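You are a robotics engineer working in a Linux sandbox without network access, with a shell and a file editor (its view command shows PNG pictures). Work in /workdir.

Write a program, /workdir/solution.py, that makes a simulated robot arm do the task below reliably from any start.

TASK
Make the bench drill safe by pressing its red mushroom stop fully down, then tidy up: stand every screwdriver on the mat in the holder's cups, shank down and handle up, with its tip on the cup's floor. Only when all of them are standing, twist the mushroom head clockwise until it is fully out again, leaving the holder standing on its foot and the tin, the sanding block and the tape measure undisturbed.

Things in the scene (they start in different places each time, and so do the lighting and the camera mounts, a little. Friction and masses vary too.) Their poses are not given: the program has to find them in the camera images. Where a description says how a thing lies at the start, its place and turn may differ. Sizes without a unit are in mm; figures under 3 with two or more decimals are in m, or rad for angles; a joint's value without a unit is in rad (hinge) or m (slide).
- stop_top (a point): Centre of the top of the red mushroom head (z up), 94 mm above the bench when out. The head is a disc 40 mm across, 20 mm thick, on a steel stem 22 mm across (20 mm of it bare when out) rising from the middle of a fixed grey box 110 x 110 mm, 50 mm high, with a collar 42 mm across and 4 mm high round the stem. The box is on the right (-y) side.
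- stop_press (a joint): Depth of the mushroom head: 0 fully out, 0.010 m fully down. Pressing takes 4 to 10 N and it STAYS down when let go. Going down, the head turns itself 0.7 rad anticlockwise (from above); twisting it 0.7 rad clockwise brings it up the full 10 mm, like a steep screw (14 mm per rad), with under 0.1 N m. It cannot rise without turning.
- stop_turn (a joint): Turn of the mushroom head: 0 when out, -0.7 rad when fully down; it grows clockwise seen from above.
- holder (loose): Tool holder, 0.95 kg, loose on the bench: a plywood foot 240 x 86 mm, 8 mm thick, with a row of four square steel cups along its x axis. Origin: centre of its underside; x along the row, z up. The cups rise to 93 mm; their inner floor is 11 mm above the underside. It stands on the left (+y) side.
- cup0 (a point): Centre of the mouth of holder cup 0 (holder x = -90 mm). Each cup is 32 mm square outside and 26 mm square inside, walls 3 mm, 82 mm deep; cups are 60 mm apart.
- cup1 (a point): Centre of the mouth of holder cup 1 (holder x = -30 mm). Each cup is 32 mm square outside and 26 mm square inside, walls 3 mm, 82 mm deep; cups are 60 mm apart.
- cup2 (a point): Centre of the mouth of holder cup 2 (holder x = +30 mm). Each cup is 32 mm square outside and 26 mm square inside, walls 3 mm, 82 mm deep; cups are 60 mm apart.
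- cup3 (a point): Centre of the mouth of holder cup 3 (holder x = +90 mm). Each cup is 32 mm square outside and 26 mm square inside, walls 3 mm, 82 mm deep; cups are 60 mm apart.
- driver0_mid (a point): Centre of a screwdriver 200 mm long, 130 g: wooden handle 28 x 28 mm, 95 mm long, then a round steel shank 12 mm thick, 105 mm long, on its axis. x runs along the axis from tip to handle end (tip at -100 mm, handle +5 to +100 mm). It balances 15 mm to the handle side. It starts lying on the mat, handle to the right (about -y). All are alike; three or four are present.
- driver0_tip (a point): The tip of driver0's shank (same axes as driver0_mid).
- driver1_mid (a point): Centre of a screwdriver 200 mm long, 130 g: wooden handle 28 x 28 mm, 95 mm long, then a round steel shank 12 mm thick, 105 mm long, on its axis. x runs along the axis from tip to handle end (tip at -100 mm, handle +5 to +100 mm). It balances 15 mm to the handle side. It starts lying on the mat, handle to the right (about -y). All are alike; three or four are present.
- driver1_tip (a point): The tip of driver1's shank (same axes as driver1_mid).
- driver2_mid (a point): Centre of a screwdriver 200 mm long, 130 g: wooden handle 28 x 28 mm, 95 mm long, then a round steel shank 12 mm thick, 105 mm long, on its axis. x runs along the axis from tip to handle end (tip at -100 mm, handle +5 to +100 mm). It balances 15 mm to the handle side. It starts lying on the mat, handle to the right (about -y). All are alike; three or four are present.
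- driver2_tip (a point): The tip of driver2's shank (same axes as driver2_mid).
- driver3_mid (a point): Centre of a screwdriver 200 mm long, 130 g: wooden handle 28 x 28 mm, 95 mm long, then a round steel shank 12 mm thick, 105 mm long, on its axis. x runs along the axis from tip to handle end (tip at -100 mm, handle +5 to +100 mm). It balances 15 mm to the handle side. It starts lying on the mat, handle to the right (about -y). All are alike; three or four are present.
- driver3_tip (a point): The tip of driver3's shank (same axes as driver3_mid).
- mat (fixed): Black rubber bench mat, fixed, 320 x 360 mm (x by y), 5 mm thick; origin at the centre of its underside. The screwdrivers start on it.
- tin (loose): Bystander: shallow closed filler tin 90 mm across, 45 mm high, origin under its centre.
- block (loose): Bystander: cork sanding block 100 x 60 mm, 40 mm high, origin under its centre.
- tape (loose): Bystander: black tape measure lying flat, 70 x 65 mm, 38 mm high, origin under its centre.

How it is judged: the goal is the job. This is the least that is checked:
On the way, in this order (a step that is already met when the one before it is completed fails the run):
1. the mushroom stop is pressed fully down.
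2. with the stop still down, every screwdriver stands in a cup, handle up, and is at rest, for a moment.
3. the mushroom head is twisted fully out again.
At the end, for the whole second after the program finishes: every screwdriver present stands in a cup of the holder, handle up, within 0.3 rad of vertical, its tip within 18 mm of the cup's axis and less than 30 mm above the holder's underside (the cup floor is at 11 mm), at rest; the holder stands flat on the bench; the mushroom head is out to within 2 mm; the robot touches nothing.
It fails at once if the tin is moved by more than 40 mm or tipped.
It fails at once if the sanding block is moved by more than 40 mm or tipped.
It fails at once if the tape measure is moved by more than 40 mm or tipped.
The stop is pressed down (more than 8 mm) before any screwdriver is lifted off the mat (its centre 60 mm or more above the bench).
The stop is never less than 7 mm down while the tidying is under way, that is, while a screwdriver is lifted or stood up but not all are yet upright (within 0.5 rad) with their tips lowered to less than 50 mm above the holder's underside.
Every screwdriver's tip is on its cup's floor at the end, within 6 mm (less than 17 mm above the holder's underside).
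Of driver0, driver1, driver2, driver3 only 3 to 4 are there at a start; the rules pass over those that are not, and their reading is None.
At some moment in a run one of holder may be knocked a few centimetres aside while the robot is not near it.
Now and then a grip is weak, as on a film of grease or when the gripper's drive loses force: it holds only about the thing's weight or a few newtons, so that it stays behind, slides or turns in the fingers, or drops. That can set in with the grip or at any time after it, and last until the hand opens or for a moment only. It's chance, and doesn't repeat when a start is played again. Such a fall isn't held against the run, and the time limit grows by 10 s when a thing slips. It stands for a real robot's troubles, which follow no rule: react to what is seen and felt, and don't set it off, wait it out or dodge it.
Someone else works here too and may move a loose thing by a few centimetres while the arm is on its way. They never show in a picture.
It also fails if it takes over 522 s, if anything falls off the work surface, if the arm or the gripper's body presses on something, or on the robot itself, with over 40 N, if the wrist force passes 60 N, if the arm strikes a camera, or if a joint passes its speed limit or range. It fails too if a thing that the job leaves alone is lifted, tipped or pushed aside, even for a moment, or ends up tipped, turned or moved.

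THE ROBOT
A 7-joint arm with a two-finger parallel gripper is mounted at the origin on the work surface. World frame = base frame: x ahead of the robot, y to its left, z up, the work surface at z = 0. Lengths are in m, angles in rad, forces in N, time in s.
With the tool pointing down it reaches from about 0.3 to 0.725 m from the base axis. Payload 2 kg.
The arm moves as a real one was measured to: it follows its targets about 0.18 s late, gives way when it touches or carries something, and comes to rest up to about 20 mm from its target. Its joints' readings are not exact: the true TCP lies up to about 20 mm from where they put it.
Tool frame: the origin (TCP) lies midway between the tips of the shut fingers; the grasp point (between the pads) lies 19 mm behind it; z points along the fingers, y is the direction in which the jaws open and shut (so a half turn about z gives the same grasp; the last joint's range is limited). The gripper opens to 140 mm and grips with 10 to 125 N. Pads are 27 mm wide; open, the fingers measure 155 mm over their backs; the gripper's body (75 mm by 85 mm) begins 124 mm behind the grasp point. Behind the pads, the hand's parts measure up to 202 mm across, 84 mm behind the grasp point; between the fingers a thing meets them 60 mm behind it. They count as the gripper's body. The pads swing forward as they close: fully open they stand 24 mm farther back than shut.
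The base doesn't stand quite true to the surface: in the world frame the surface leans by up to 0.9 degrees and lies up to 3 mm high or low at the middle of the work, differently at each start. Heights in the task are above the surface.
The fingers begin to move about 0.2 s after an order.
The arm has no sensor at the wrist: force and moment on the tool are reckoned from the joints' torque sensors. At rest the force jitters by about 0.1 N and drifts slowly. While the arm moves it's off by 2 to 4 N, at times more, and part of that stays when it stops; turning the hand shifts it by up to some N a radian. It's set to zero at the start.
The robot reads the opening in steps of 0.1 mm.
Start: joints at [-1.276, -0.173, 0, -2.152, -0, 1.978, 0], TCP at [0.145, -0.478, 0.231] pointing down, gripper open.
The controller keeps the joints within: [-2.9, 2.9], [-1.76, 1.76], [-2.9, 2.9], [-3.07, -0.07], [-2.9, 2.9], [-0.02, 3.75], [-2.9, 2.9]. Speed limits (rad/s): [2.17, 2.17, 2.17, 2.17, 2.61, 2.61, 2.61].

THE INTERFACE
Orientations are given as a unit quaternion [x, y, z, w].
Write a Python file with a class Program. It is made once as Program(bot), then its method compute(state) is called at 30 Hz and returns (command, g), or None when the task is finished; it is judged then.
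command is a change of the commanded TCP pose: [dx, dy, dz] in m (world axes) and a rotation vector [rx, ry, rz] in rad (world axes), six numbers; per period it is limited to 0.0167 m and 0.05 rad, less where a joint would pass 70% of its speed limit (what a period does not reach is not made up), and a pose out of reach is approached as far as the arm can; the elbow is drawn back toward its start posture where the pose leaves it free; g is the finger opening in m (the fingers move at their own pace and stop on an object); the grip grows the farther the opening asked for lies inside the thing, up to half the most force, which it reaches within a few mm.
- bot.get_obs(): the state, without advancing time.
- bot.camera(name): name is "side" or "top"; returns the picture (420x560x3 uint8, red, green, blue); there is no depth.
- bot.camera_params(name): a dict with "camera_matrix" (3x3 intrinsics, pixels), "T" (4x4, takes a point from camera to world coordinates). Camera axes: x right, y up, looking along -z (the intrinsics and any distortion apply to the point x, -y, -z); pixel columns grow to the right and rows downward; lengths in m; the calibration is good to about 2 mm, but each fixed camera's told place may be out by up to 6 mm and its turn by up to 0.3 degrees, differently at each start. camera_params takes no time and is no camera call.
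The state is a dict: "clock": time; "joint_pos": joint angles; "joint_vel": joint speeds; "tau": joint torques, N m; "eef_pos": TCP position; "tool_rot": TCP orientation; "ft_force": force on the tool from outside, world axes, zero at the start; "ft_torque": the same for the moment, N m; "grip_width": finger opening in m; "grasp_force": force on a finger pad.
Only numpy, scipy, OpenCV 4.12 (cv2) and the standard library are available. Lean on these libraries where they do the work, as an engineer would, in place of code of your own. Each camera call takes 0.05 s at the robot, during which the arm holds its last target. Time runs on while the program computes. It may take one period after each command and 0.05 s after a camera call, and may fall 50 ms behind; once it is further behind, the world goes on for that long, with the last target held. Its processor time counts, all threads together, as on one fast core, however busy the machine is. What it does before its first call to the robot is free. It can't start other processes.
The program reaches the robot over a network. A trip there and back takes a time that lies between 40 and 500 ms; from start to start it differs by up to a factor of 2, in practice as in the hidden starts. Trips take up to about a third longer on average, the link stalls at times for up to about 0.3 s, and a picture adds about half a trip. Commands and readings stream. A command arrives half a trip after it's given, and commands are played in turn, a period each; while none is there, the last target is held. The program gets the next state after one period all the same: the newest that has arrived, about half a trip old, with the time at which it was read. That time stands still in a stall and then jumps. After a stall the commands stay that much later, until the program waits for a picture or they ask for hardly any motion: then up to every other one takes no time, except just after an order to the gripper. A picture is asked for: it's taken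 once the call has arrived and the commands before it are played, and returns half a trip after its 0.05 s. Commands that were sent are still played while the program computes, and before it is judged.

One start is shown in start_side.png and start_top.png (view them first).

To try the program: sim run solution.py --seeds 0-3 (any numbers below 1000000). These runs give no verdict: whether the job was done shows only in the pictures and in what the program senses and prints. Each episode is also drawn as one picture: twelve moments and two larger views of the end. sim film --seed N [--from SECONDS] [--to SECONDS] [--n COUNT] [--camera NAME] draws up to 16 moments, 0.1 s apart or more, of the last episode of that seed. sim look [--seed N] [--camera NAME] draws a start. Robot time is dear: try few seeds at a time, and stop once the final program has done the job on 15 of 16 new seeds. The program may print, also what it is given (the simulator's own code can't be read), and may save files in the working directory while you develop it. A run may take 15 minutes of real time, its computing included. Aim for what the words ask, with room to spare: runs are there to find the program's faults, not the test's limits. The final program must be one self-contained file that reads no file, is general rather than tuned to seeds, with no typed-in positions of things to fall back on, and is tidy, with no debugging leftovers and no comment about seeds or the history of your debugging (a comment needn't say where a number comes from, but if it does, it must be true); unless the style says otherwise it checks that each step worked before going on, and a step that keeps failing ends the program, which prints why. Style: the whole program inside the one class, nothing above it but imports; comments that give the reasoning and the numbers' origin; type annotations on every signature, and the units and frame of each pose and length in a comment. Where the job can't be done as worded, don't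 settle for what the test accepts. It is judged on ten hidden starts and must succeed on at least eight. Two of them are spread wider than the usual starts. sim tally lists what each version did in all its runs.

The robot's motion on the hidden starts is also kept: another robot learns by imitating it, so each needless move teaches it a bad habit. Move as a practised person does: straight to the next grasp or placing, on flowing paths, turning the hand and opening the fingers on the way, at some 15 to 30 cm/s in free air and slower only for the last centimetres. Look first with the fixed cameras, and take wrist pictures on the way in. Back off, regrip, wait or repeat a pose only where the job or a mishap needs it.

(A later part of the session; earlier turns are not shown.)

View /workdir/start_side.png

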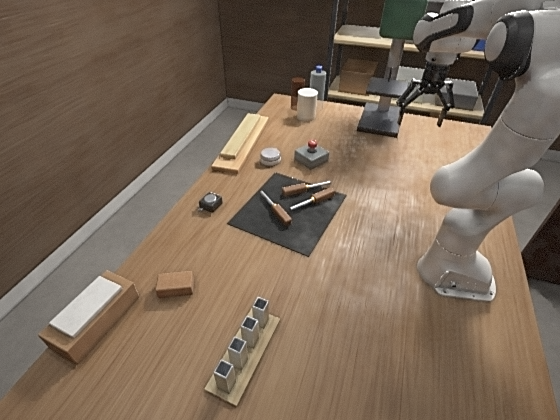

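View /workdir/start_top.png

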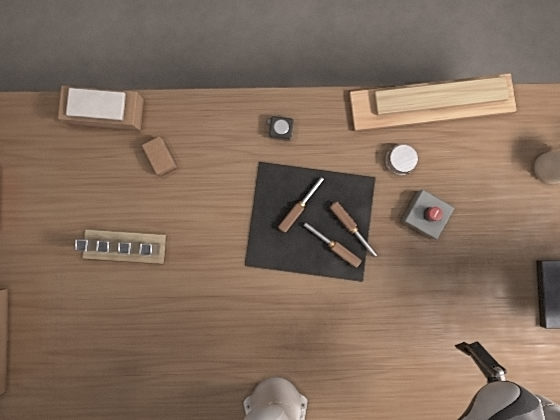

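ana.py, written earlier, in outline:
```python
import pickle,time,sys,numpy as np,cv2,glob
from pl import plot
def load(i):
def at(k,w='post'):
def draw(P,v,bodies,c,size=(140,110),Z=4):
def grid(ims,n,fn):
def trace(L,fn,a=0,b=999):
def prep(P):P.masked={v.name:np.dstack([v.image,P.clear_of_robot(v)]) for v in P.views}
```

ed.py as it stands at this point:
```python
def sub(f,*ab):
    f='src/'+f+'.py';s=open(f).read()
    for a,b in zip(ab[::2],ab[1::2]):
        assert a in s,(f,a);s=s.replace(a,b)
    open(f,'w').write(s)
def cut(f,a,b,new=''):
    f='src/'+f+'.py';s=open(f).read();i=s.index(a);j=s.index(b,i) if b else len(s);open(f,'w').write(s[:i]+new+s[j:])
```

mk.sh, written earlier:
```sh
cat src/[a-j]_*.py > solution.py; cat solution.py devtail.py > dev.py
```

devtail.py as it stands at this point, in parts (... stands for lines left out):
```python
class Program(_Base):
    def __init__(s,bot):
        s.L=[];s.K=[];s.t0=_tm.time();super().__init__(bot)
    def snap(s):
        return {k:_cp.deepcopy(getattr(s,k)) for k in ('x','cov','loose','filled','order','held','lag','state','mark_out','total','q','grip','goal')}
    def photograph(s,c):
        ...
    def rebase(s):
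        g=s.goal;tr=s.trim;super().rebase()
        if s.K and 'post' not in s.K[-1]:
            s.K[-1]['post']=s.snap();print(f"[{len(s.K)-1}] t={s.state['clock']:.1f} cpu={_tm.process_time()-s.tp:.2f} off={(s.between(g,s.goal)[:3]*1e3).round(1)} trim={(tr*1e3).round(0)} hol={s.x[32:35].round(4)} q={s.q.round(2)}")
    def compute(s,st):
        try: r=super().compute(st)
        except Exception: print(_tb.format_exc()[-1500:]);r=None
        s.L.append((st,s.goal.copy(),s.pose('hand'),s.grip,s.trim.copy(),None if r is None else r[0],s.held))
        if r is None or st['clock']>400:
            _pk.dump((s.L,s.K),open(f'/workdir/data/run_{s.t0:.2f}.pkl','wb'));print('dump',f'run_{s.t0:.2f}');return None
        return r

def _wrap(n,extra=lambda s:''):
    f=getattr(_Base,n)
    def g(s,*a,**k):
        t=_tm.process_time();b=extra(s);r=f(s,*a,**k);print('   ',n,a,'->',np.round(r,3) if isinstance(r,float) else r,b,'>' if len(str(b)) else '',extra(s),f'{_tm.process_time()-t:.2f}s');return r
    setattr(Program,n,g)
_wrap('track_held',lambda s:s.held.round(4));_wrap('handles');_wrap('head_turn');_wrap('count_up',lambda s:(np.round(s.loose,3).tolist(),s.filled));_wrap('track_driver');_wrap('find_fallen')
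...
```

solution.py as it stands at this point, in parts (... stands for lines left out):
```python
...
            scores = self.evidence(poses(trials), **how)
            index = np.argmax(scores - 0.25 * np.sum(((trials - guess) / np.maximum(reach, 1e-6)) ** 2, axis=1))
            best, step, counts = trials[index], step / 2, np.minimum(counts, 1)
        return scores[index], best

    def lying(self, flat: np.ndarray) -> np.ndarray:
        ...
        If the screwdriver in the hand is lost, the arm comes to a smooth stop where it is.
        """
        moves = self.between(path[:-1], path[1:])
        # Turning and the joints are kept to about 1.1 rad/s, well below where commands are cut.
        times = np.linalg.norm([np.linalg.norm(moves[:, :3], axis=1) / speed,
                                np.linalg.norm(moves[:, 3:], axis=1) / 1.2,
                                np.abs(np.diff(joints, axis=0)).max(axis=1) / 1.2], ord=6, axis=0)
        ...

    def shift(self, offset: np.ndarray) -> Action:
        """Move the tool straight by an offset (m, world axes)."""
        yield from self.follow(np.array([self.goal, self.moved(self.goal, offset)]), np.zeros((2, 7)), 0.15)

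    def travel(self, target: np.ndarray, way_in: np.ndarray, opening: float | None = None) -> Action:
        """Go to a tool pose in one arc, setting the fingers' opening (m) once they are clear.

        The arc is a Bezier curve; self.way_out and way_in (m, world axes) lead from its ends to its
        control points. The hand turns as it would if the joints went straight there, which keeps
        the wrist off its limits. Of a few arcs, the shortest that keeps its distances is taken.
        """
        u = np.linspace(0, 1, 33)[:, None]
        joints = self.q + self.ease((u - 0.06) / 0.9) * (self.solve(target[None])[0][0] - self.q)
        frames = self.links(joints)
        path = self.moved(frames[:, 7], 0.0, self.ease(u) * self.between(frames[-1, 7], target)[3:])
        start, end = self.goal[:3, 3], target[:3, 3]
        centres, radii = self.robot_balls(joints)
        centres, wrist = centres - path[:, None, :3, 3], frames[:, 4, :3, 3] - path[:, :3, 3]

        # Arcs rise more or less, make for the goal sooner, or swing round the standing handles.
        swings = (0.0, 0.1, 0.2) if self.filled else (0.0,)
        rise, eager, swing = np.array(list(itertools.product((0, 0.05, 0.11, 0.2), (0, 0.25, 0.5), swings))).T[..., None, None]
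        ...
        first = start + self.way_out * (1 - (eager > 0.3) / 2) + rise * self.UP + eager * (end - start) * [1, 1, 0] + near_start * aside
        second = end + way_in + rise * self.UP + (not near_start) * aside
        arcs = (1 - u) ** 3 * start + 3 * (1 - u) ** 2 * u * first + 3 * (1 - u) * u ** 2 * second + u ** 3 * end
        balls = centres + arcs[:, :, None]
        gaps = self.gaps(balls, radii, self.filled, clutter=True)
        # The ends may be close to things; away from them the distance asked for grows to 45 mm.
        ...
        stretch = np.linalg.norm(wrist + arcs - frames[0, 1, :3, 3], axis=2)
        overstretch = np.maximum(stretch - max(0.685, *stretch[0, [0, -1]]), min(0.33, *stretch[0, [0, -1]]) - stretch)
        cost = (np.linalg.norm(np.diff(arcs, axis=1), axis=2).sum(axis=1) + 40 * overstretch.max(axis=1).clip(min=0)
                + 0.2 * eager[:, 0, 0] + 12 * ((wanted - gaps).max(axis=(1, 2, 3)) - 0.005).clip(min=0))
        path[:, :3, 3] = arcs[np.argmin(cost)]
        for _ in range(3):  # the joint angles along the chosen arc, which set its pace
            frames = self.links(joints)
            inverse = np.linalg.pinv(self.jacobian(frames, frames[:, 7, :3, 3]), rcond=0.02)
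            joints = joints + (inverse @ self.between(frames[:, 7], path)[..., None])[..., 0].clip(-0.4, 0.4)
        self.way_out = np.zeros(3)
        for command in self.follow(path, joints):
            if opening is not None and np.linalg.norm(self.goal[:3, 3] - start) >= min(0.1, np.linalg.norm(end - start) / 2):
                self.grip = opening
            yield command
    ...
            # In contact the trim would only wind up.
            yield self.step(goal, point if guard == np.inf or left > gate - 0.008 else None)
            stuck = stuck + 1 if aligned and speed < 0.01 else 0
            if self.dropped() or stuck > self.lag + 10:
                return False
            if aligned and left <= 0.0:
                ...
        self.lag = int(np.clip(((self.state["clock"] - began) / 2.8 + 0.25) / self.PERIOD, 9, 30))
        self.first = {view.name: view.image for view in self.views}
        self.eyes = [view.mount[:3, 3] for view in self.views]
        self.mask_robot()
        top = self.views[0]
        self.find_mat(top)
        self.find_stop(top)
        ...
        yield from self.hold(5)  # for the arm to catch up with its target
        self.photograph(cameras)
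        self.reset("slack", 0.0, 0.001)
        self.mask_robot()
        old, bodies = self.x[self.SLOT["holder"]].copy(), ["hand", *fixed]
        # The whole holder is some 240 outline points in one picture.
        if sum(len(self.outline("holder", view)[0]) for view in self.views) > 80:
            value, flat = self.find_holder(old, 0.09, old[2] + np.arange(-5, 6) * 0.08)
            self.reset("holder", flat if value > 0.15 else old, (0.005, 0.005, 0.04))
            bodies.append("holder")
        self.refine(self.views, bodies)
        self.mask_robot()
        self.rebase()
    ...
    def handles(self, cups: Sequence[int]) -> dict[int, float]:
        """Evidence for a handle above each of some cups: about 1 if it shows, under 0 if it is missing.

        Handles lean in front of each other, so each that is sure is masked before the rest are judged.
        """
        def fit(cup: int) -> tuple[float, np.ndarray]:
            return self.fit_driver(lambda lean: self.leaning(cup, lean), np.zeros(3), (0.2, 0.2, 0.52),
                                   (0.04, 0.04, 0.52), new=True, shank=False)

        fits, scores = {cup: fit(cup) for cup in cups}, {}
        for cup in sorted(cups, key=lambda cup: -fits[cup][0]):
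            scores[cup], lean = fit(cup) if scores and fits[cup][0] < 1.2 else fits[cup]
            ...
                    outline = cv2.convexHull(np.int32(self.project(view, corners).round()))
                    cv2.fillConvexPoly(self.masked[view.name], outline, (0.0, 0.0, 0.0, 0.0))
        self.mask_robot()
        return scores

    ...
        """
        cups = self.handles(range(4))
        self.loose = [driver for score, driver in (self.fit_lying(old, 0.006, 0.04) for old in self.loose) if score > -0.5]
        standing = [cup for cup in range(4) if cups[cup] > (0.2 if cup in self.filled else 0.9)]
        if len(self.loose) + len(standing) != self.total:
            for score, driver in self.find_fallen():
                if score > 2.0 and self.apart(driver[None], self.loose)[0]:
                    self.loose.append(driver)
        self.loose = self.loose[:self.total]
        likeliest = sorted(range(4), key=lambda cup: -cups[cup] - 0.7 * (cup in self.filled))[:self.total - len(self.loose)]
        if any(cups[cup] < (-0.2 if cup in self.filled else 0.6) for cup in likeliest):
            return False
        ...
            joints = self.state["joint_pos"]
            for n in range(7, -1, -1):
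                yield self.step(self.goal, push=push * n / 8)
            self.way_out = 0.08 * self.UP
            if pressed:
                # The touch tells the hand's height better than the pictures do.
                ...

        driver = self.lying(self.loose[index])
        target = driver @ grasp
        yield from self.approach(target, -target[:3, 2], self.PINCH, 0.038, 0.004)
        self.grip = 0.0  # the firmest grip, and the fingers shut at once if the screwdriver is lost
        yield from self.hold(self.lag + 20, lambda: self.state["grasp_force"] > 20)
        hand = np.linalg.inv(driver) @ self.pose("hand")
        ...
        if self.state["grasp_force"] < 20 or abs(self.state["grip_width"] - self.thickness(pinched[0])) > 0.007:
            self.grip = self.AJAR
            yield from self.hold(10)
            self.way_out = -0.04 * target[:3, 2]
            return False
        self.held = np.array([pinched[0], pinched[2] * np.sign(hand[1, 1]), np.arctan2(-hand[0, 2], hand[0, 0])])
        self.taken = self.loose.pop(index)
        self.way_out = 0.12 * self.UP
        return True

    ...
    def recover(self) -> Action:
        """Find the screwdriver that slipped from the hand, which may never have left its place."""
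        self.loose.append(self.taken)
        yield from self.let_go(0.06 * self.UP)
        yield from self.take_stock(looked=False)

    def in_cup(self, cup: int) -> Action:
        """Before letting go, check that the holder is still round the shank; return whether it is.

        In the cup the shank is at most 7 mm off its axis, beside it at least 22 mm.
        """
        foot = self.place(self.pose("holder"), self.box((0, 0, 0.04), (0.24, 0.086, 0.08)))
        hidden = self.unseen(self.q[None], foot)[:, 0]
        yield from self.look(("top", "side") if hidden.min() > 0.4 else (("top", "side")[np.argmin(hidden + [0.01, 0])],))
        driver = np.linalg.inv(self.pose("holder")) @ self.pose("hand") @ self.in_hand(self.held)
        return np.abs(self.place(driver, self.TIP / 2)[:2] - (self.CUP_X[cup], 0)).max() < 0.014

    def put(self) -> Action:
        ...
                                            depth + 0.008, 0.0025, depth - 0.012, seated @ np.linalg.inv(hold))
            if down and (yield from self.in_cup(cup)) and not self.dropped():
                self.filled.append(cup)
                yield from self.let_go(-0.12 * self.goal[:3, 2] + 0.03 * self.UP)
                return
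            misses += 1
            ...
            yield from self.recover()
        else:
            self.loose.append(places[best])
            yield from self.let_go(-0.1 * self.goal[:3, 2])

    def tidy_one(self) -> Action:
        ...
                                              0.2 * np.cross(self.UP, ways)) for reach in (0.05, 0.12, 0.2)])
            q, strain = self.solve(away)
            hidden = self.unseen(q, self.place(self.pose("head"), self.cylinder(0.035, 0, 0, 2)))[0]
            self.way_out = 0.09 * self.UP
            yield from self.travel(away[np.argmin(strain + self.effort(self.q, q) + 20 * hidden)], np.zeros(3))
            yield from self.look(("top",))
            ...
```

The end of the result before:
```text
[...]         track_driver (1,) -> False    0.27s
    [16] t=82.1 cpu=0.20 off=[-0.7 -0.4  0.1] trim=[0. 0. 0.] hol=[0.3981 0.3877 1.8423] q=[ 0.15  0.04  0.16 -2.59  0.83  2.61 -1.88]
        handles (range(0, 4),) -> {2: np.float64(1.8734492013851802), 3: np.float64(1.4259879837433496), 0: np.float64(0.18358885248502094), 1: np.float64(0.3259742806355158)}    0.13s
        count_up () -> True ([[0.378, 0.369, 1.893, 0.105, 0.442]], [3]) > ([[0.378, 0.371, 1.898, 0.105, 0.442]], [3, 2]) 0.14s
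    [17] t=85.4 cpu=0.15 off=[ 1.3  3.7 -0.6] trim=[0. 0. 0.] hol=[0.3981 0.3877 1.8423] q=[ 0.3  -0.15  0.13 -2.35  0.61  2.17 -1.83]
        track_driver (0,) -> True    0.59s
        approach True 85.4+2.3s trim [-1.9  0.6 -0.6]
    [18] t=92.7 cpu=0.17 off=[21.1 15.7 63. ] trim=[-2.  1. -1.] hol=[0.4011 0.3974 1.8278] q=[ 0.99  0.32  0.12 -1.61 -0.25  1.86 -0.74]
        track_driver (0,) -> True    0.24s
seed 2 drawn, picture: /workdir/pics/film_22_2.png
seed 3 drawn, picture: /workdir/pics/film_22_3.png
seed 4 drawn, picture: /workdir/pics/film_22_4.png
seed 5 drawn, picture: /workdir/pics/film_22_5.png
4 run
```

```bash
cd /workdir; sim film --seed 5 --from 52.4 --to 56.2 --n 16 --camera side; ls data/run*; export OMP_NUM_THREADS=1; python3 -c "
from ana import *
for r in range(4,8):
  L,K=load(r);print(r,len(K),L[-1][0]['clock'])
  if abs(L[-1][0]['clock']-94.4)<1: trace(L,'a.png',45,95)"
```

View /workdir/pics/film_22_5.png

```text
picture: /workdir/pics/part_1_5.png
data/run_1799219114.33.pkl
data/run_1799220249.72.pkl
data/run_1799220249.73.pkl
data/run_1799220249.94.pkl
data/run_1799221058.54.pkl
data/run_1799221058.95.pkl
data/run_1799221059.16.pkl
4 20 88.85
5 18 79.9417
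6 18 94.2833
Traceback (most recent call last):
  File "<string>", line 4, in <module>
    L,K=load(r);print(r,len(K),L[-1][0]['clock'])
        ~~~~^^^
  File "/workdir/ana.py", line 8, in load
    L,K=pickle.load(open(RUNS[i],'rb'));FIRST.update({v[0]:np.float32(v[1]) for v in K[0]['views']});EYES[:]=[v[3][:3,3] for v in K[0]['views']];return L,K
                         ~~~~^^^
IndexError: list index out of range
```

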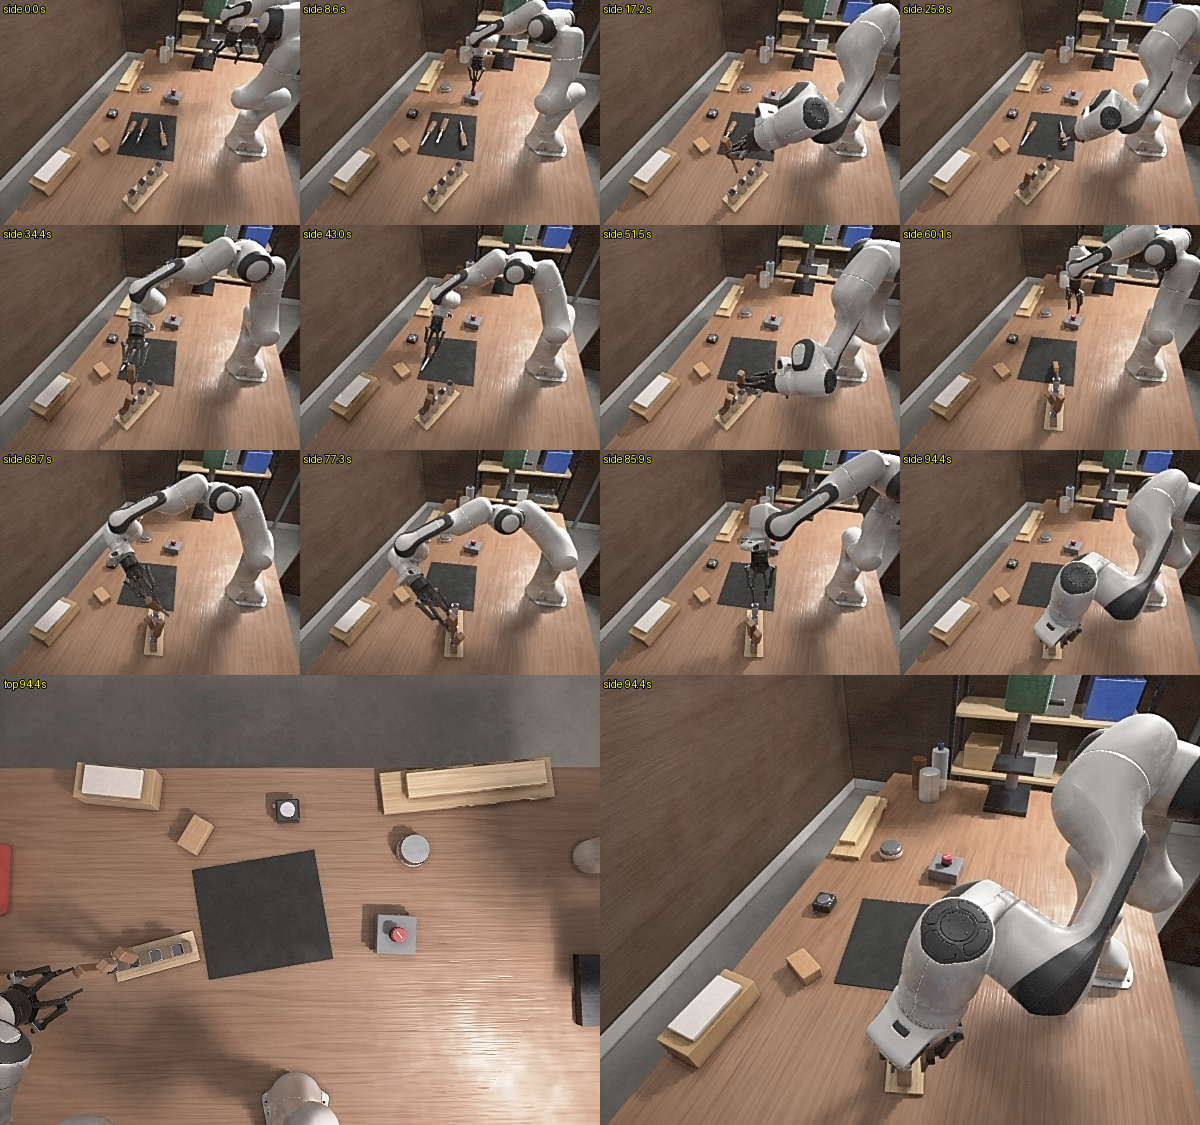

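View /workdir/pics/part_1_5.png

```bash
cd /workdir; sim film --seed 5 --from 52.6 --to 54.8 --n 12 --camera top
```

View /workdir/pics/part_2_5.png

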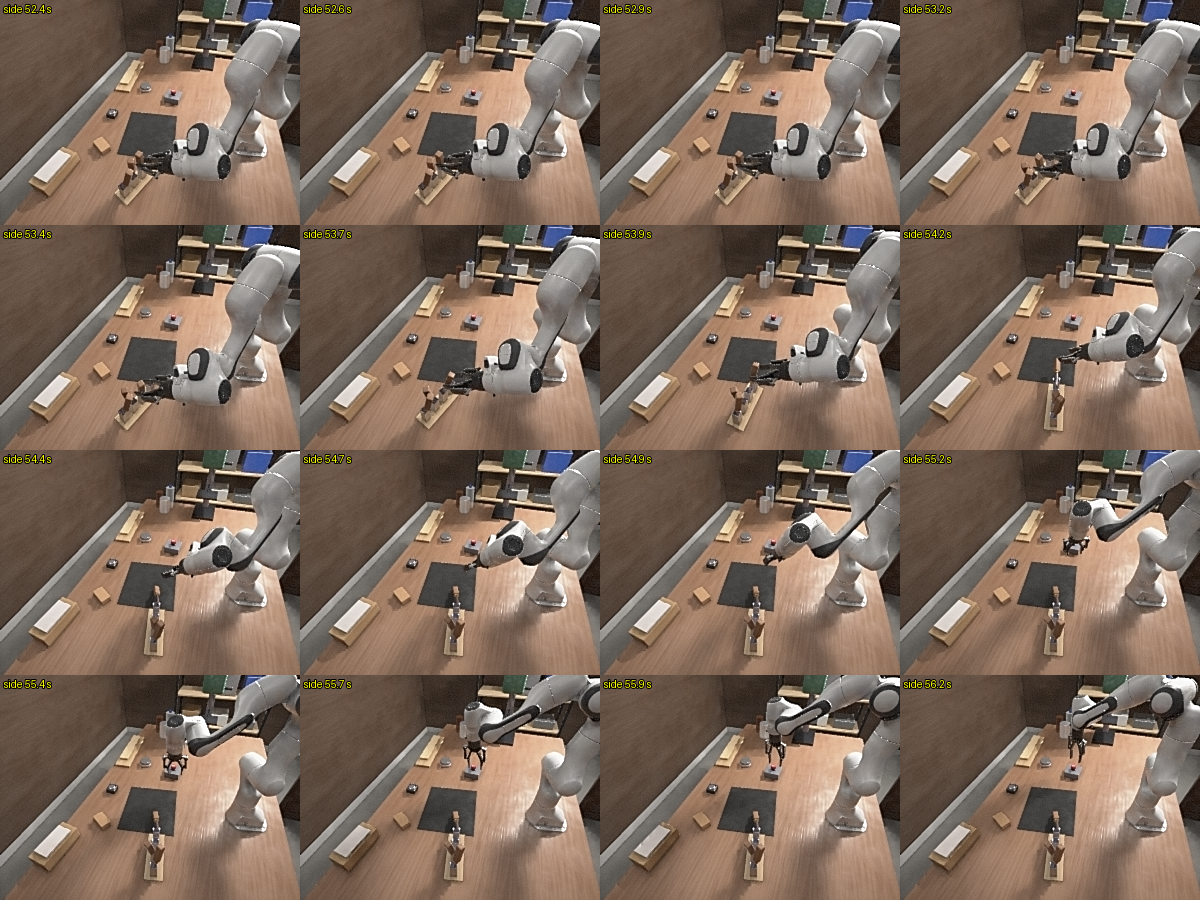

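```text
picture: /workdir/pics/part_2_5.png
```

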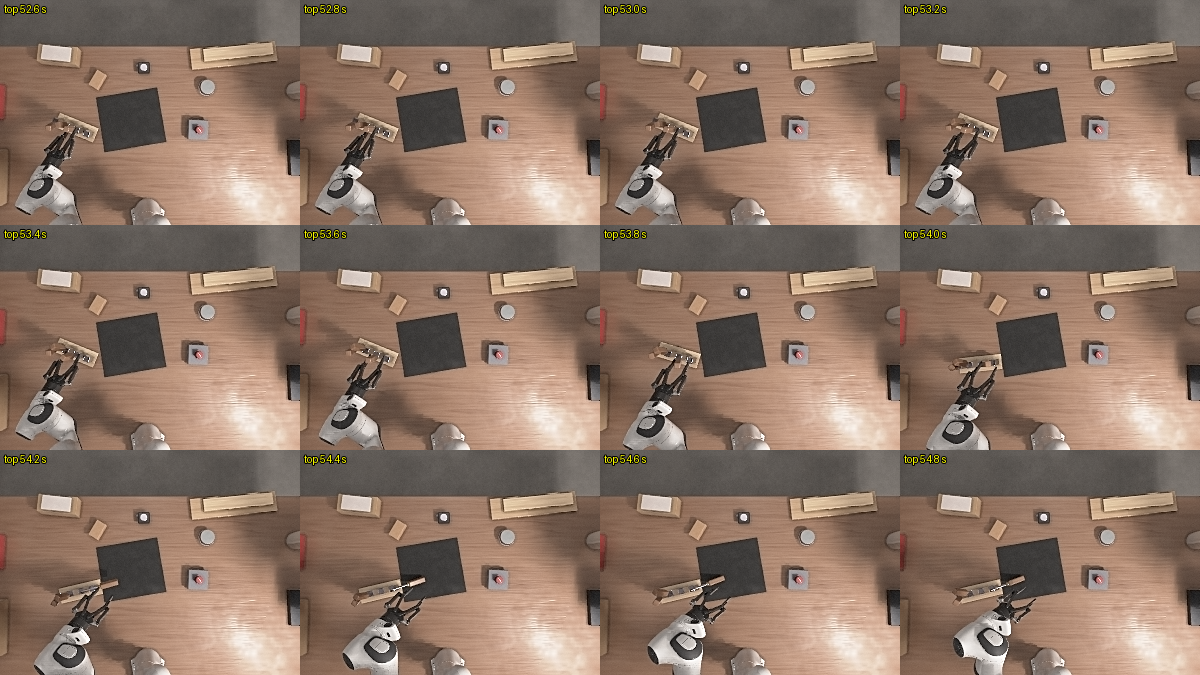

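```bash
cd /workdir; python3 - <<'E'
from ed import *
cut('g_motion','        The arc is a Bezier curve;','        frames = self.links(joints)\n        path','''        The hand first backs straight out by self.way_out (m, world axes), which blends into a Bezier
        curve whose last control point lies at way_in from the target. It turns as it would if the
        joints went straight there, which keeps the wrist off its limits. Of a few such arcs, the
        shortest that keeps its distances is taken.
        """
        stations = np.linspace(0, 1, 41)[:, None]
        backing = 1 - (1 - stations / 0.3).clip(min=0) ** 2
        u = ((stations - 0.15) / 0.85).clip(min=0) ** 1.6 if self.way_out.any() else stations
        joints = self.q + self.ease(u / 0.96) * (self.solve(target[None])[0][0] - self.q)
''')
cut('g_motion','        # Arcs rise more','        balls = centres','''        # Arcs rise more or less, and may swing round the standing handles on the empty cups' side.
        rises, swings = (0.0, 0.05, 0.1, 0.18), (0.0, 0.1, 0.2) if self.filled else (0.0,)
        early, late, swing = np.array(list(itertools.product(rises, rises, swings))).T[..., None, None]
        holder, clear = self.pose("holder")[:3, 3], start + self.way_out
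        leaving = np.linalg.norm(start - holder) < np.linalg.norm(end - holder)
        aside = swing * self.toward_empty()
        first = clear + 0.15 * (end - clear) + early * self.UP + leaving * aside
        second = end + way_in + late * self.UP + (not leaving) * aside
        arcs = ((1 - u) ** 3 * clear + 3 * (1 - u) ** 2 * u * first + 3 * (1 - u) * u ** 2 * second + u ** 3 * end
                - (1 - backing) * self.way_out)
''')
sub('g_motion','+ 0.2 * eager[:, 0, 0] + 12 * ((wanted','+ 12 * ((wanted',
'''        times = np.linalg.norm([np.linalg.norm(moves[:, :3], axis=1) / speed,''','''        speeds = speed * (0.55 + 0.45 * self.ease(np.linalg.norm(path[1:, :3, 3] - path[0, :3, 3], axis=1) / 0.12))
        times = np.linalg.norm([np.linalg.norm(moves[:, :3], axis=1) / speeds,''',
'''        # Turning and the joints are kept''','''        # The start is slow, or the lagging arm would cut the corner before it is clear of things.
        # Turning and the joints are kept''','np.zeros((2, 7)), 0.15)','np.zeros((2, 7)), 0.2)',
'''            if self.dropped() or stuck > self.lag + 10:''','''            # The force reading is up to 8 N out, so over 24 N is more than any intended touch.
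            if self.dropped() or stuck > self.lag + 10 or np.linalg.norm(self.state["ft_force"]) > 24:''',
'if opening is not None and np.linalg.norm(self.goal[:3, 3] - start) >= min(0.1, np.linalg.norm(end - start) / 2):','if opening is not None and np.linalg.norm(self.goal[:3, 3] - start) >= min(0.11, np.linalg.norm(end - start) / 2):')
sub('j_task','self.way_out = 0.08 * self.UP','self.way_out = 0.035 * self.UP','self.way_out = 0.12 * self.UP','self.way_out = 0.07 * self.UP','self.let_go(0.06 * self.UP)','self.let_go(0.04 * self.UP)',
'self.let_go(-0.12 * self.goal[:3, 2] + 0.03 * self.UP)','self.let_go(-0.09 * self.goal[:3, 2])','self.let_go(-0.1 * self.goal[:3, 2])','self.let_go(-0.06 * self.goal[:3, 2])','self.way_out = 0.09 * self.UP','self.way_out = 0.06 * self.UP',
'self.way_out = -0.04 * target[:3, 2]','self.way_out = -0.05 * target[:3, 2]',
'''        yield from self.approach(target, -target[:3, 2], self.PINCH, 0.038, 0.004)
''','''        if not (yield from self.approach(target, -target[:3, 2], self.PINCH, 0.038, 0.004)):
            self.way_out = -0.05 * target[:3, 2]
            return False
''',
'''        In the cup the shank is at most 7 mm off its axis, beside it at least 22 mm.
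''','''        In the cup the shank is at most 7 mm off its axis, beside it at least 22 mm. From 35 mm up
        inside the cup, the tip simply drops to the floor.
''','''        return np.abs(self.place(driver, self.TIP / 2)[:2] - (self.CUP_X[cup], 0)).max() < 0.014''','''        offset = self.place(driver, self.TIP / 2)[:2] - (self.CUP_X[cup], 0)
        return np.abs(offset).max() < 0.014 and self.place(driver, self.TIP)[2] < self.CUP_FLOOR + 0.035''')
sub('i_look','''        fits, scores = {cup''','''        self.mask_robot()
        fits, scores = {cup''','''        self.mask_robot()
        return scores''','''        return scores''','so each that is sure is masked before the rest are judged.','so each that is sure is masked for all that is fitted later.',
'''            value, flat = self.find_holder(old, 0.09, old[2] + np.arange(-5, 6) * 0.08)
''','''            value, flat = self.find_holder(old, 0.09, old[2] + np.arange(-5, 6) * 0.08)
            if value < 0.15 or np.linalg.norm(flat[:2] - old[:2]) > 0.07 or abs(flat[2] - old[2]) > 0.2:
                value, flat = self.find_holder(old, 0.16, old[2] + np.arange(-17, 18) * 0.08)
''')
cut('i_look','        standing = [cup for cup in range(4)','        likeliest =','''        sure = sum(cups[cup] > (0.2 if cup in self.filled else 0.9) for cup in cups)
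        if len(self.loose) + sure < self.total:
            for score, driver in self.find_fallen():
                if score > 2.0 and len(self.loose) + sure < self.total and self.apart(driver[None], self.loose)[0]:
                    self.loose.append(driver)
''')
s=open('devtail.py').read()
s=s.replace("s.K[-1]['post']=s.snap();","s.K[-1]['post']=s.snap();s.save();").replace("_pk.dump((s.L,s.K),open(f'/workdir/data/run_{s.t0:.2f}.pkl','wb'));print('dump',f'run_{s.t0:.2f}');","s.save();").replace("    def snap(s):","""    nl=nk=0
    def save(s):
        if s.nk==0:print('dump',f'run_{s.t0:.3f}')
        with open(f'/workdir/data/run_{s.t0:.3f}.pkl','ab') as f:_pk.dump((s.L[s.nl:],s.K[s.nk:]),f)
        s.nl,s.nk=len(s.L),len(s.K)
    def find_holder(s,*a):
        r=super().find_holder(*a);s.hv=r[0];return r
    def snap(s):""").replace(" hol="," hv={s.hv:.2f} hol=").replace("s.state['clock']:.1f} cpu","s.state['clock']:.1f} {''.join(v.name[0] for v in s.views)} cpu").replace("if isinstance(r,float) else r,b","if isinstance(r,float) else {k:round(float(v),2) for k,v in r.items()} if isinstance(r,dict) else r,b")
open('devtail.py','w').write(s)
s=open('ana.py').read().replace("    L,K=pickle.load(open(RUNS[i],'rb'));","""    f=open(RUNS[i] if isinstance(i,int) else glob.glob(f'data/run_*{i}*')[0],'rb');L=[];K=[]
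    while f.peek(1):a,b=pickle.load(f);L+=a;K+=b
    """)
open('ana.py','w').write(s)
E
sh mk.sh; export OMP_NUM_THREADS=1 OPENBLAS_NUM_THREADS=1; (python3 dry.py 100 > o1 2>&1 & python3 dry.py 200 > o2 2>&1 & python3 dry.py > o0 2>&1; wait); cat o0 o1 o2 | grep -v Done | cut -c1-135
cat > t4.py <<'E'
from ana import *
ims=[]
for r,i in (('058.54',16),('058.95',5)):
    L,K=load(r);P=at(K[i]);H=P.pose('hand');h=P.held.copy();P.track_held();print(h,P.held,P.evidence(H@P.in_hand(np.array([h,P.held])),new=True))
    ims+=[drawd(P,v,T,(H@P.in_hand(h))[:3,3]) for v in P.views for T in ([],[(H@P.in_hand(h),(0,0,255)),(H@P.in_hand(P.held),(0,255,0))])]
grid(ims,4,'b.png')
E
python3 t4.py
```

View /workdir/b.png

```text
0 4 T=64 len=5.98 zmax=0.27 qd=1.05 q4[-2.48,-1.13] q5 1.12 q6 2.49 q7 2.38 q7len 13.1 cpu 1.5 [1.71 0.11 0.11 0.06] 0.0010 3 3 2 a0.72
1 3 T=50 len=4.27 zmax=0.26 qd=1.19 q4[-2.34,-1.12] q5 0.97 q6 2.53 q7 2.42 q7len 11.3 cpu 2.0 [2.42 0.22 0.2  0.07] 0.0020 3 4 3 a0.60
2 4 T=68 len=6.44 zmax=0.36 qd=1.20 q4[-2.66,-1.04] q5 1.41 q6 2.52 q7 2.27 q7len 13.2 cpu 1.9 [2.07 0.19 0.13 0.08] 0.0012 3 3 3 a0.15
3 4 T=66 len=6.27 zmax=0.26 qd=1.12 q4[-2.34,-1.29] q5 1.40 q6 2.38 q7 2.40 q7len 15.8 cpu 1.7 [1.88 0.19 0.19 0.1 ] 0.0014 3 3 2 a0.60
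4 3 T=50 len=4.80 zmax=0.26 qd=1.09 q4[-2.62,-1.58] q5 1.35 q6 2.47 q7 2.38 q7len 7.7 cpu 1.4 [1.57 0.17 0.12 0.06] 0.0014 4 3 2 a0.72 
5 4 T=66 len=6.26 zmax=0.27 qd=1.34 q4[-2.66,-1.35] q5 1.24 q6 2.47 q7 2.14 q7len 17.6 cpu 2.0 [2.47 0.23 0.23 0.07] 0.0012 3 3 2 a0.72
6 3 T=50 len=5.12 zmax=0.27 qd=1.08 q4[-2.24,-1.01] q5 1.26 q6 2.51 q7 2.01 q7len 7.3 cpu 1.5 [1.78 0.12 0.11 0.04] 0.0010 4 3 3 a0.45 
7 3 T=52 len=5.47 zmax=0.26 qd=1.02 q4[-2.79,-1.26] q5 1.35 q6 2.84 q7 1.58 q7len 8.5 cpu 2.0 [2.39 0.22 0.22 0.07] 0.0019 4 3 3 a0.15 
8 4 T=64 len=6.20 zmax=0.27 qd=1.29 q4[-2.71,-1.37] q5 1.22 q6 2.40 q7 2.32 q7len 15.2 cpu 1.9 [2.3  0.2  0.19 0.1 ] 0.0019 4 3 2 a0.72
9 4 T=67 len=6.57 zmax=0.27 qd=1.16 q4[-2.74,-1.11] q5 1.38 q6 2.49 q7 2.31 q7len 15.6 cpu 1.9 [2.24 0.2  0.2  0.09] 0.0020 3 3 2 a0.60
10 4 T=64 len=6.15 zmax=0.27 qd=1.14 q4[-2.68,-1.54] q5 1.38 q6 2.47 q7 2.24 q7len 11.5 cpu 1.8 [2.18 0.21 0.2  0.1 ] 0.0019 3 3 2 a0.6
11 4 T=64 len=6.31 zmax=0.26 qd=1.08 q4[-2.77,-1.48] q5 1.29 q6 2.45 q7 2.32 q7len 13.1 cpu 1.9 [2.21 0.21 0.19 0.1 ] 0.0019 3 4 2 a0.7
0 4 T=65 len=5.71 zmax=0.27 qd=1.20 q4[-2.71,-1.08] q5 1.34 q6 2.32 q7 2.28 q7len 17.6 cpu 1.7 [1.98 0.24 0.23 0.11] 0.0021 5 3 2 a0.60
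1 4 T=66 len=5.79 zmax=0.26 qd=1.08 q4[-2.56,-0.95] q5 1.35 q6 2.77 q7 2.28 q7len 19.3 cpu 2.1 [2.5  0.24 0.24 0.11] 0.0020 5 3 3 a0.30
2 4 T=69 len=6.97 zmax=0.36 qd=1.18 q4[-2.67,-1.75] q5 1.40 q6 2.39 q7 2.42 q7len 15.8 cpu 1.9 [2.09 0.15 0.13 0.07] 0.0012 3 3 2 a0.72
3 4 T=66 len=5.79 zmax=0.26 qd=1.44 q4[-2.50,-0.45] q5 0.98 q6 2.78 q7 2.51 q7len 17.1 cpu 1.8 [2.04 0.2  0.13 0.07] 0.0012 4 4 4 a0.15
4 4 T=65 len=5.97 zmax=0.27 qd=1.34 q4[-2.76,-0.92] q5 1.42 q6 2.81 q7 2.17 q7len 17.1 cpu 2.1 [2.54 0.22 0.2  0.08] 0.0018 4 3 3 a0.60
5 4 T=66 len=6.72 zmax=0.26 qd=1.15 q4[-2.57,-1.14] q5 1.53 q6 2.63 q7 2.46 q7len 16.3 cpu 2.0 [2.47 0.23 0.23 0.12] 0.0022 3 3 3 a0.60
6 4 T=65 len=5.21 zmax=0.27 qd=1.12 q4[-2.62,-0.88] q5 1.13 q6 2.78 q7 2.46 q7len 18.6 cpu 2.1 [2.56 0.25 0.24 0.07] 0.0014 3 4 3 a0.45
7 4 T=67 len=6.14 zmax=0.26 qd=1.15 q4[-2.54,-0.91] q5 1.39 q6 2.78 q7 2.31 q7len 17.5 cpu 1.7 [2.16 0.21 0.19 0.07] 0.0014 4 4 3 a0.45
8 4 T=66 len=6.35 zmax=0.28 qd=1.12 q4[-2.72,-1.05] q5 1.22 q6 2.83 q7 2.43 q7len 18.4 cpu 1.8 [2.07 0.17 0.15 0.08] 0.0012 3 5 3 a0.45
9 4 T=66 len=6.52 zmax=0.27 qd=1.17 q4[-2.78,-0.88] q5 1.35 q6 2.79 q7 2.22 q7len 15.7 cpu 1.8 [2.22 0.19 0.18 0.08] 0.0015 3 3 3 a0.45
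10 4 T=66 len=6.22 zmax=0.27 qd=1.14 q4[-2.63,-0.98] q5 1.37 q6 2.80 q7 2.25 q7len 15.8 cpu 1.9 [2.28 0.19 0.19 0.09] 0.0014 5 3 3 a0.4
11 4 T=69 len=7.05 zmax=0.35 qd=1.19 q4[-2.50,-1.09] q5 1.15 q6 2.77 q7 2.65 q7len 22.1 cpu 1.9 [2.39 0.25 0.12 0.06] 0.0011 4 4 4 a0.1
0 4 T=66 len=6.45 zmax=0.27 qd=1.13 q4[-2.53,-1.72] q5 1.47 q6 2.31 q7 2.36 q7len 15.0 cpu 1.8 [2.12 0.19 0.17 0.07] 0.0012 3 3 2 a0.60
1 4 T=65 len=5.93 zmax=0.26 qd=1.03 q4[-2.35,-1.31] q5 1.38 q6 2.51 q7 2.29 q7len 15.6 cpu 1.8 [2.04 0.2  0.19 0.11] 0.0015 3 2 2 a0.72
2 4 T=64 len=6.34 zmax=0.28 qd=1.09 q4[-2.56,-1.50] q5 1.30 q6 2.41 q7 2.37 q7len 12.9 cpu 2.2 [2.65 0.22 0.2  0.1 ] 0.0018 3 3 2 a0.72
3 4 T=67 len=6.03 zmax=0.26 qd=1.09 q4[-2.61,-1.03] q5 1.41 q6 2.38 q7 2.53 q7len 20.3 cpu 2.0 [2.16 0.15 0.13 0.08] 0.0012 3 4 3 a0.60
4 4 T=65 len=6.47 zmax=0.27 qd=1.07 q4[-2.85,-1.33] q5 1.35 q6 2.82 q7 2.28 q7len 14.9 cpu 1.8 [1.99 0.25 0.13 0.07] 0.0011 4 3 3 a0.45
5 4 T=65 len=5.72 zmax=0.27 qd=1.17 q4[-2.80,-1.10] q5 1.36 q6 2.81 q7 2.33 q7len 16.2 cpu 1.5 [1.85 0.2  0.2  0.1 ] 0.0018 4 3 3 a0.45
6 4 T=65 len=5.60 zmax=0.27 qd=1.08 q4[-2.73,-1.34] q5 1.40 q6 2.82 q7 2.42 q7len 14.4 cpu 2.2 [2.62 0.23 0.23 0.1 ] 0.0019 5 3 3 a0.30
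7 4 T=69 len=6.81 zmax=0.35 qd=1.04 q4[-2.70,-1.26] q5 1.31 q6 2.47 q7 2.24 q7len 15.5 cpu 2.2 [2.61 0.24 0.23 0.11] 0.0022 3 3 2 a0.72
8 4 T=68 len=6.10 zmax=0.27 qd=1.15 q4[-2.73,-1.08] q5 1.28 q6 2.81 q7 2.24 q7len 20.2 cpu 1.7 [2.06 0.21 0.18 0.09] 0.0017 4 4 3 a0.45
9 4 T=65 len=6.58 zmax=0.27 qd=1.08 q4[-2.92,-1.21] q5 1.24 q6 2.83 q7 2.27 q7len 13.5 cpu 1.7 [2.1  0.19 0.18 0.08] 0.0017 4 4 3 a0.72
10 4 T=64 len=6.54 zmax=0.28 qd=1.06 q4[-2.41,-1.65] q5 1.34 q6 2.51 q7 2.32 q7len 11.1 cpu 1.5 [1.87 0.21 0.2  0.07] 0.0016 4 3 2 a0.7
11 4 T=69 len=6.08 zmax=0.26 qd=1.20 q4[-2.17,-0.61] q5 0.92 q6 2.22 q7 2.54 q7len 21.3 cpu 1.9 [2.24 0.22 0.2  0.08] 0.0017 4 7 5 a0.1
[ 0.021 -0.007  0.603] [ 0.037 -0.01   0.668] [1.401 2.21 ]
[0.022 0.005 2.985] [0.023 0.001 3.073] [0.152 1.475]
```

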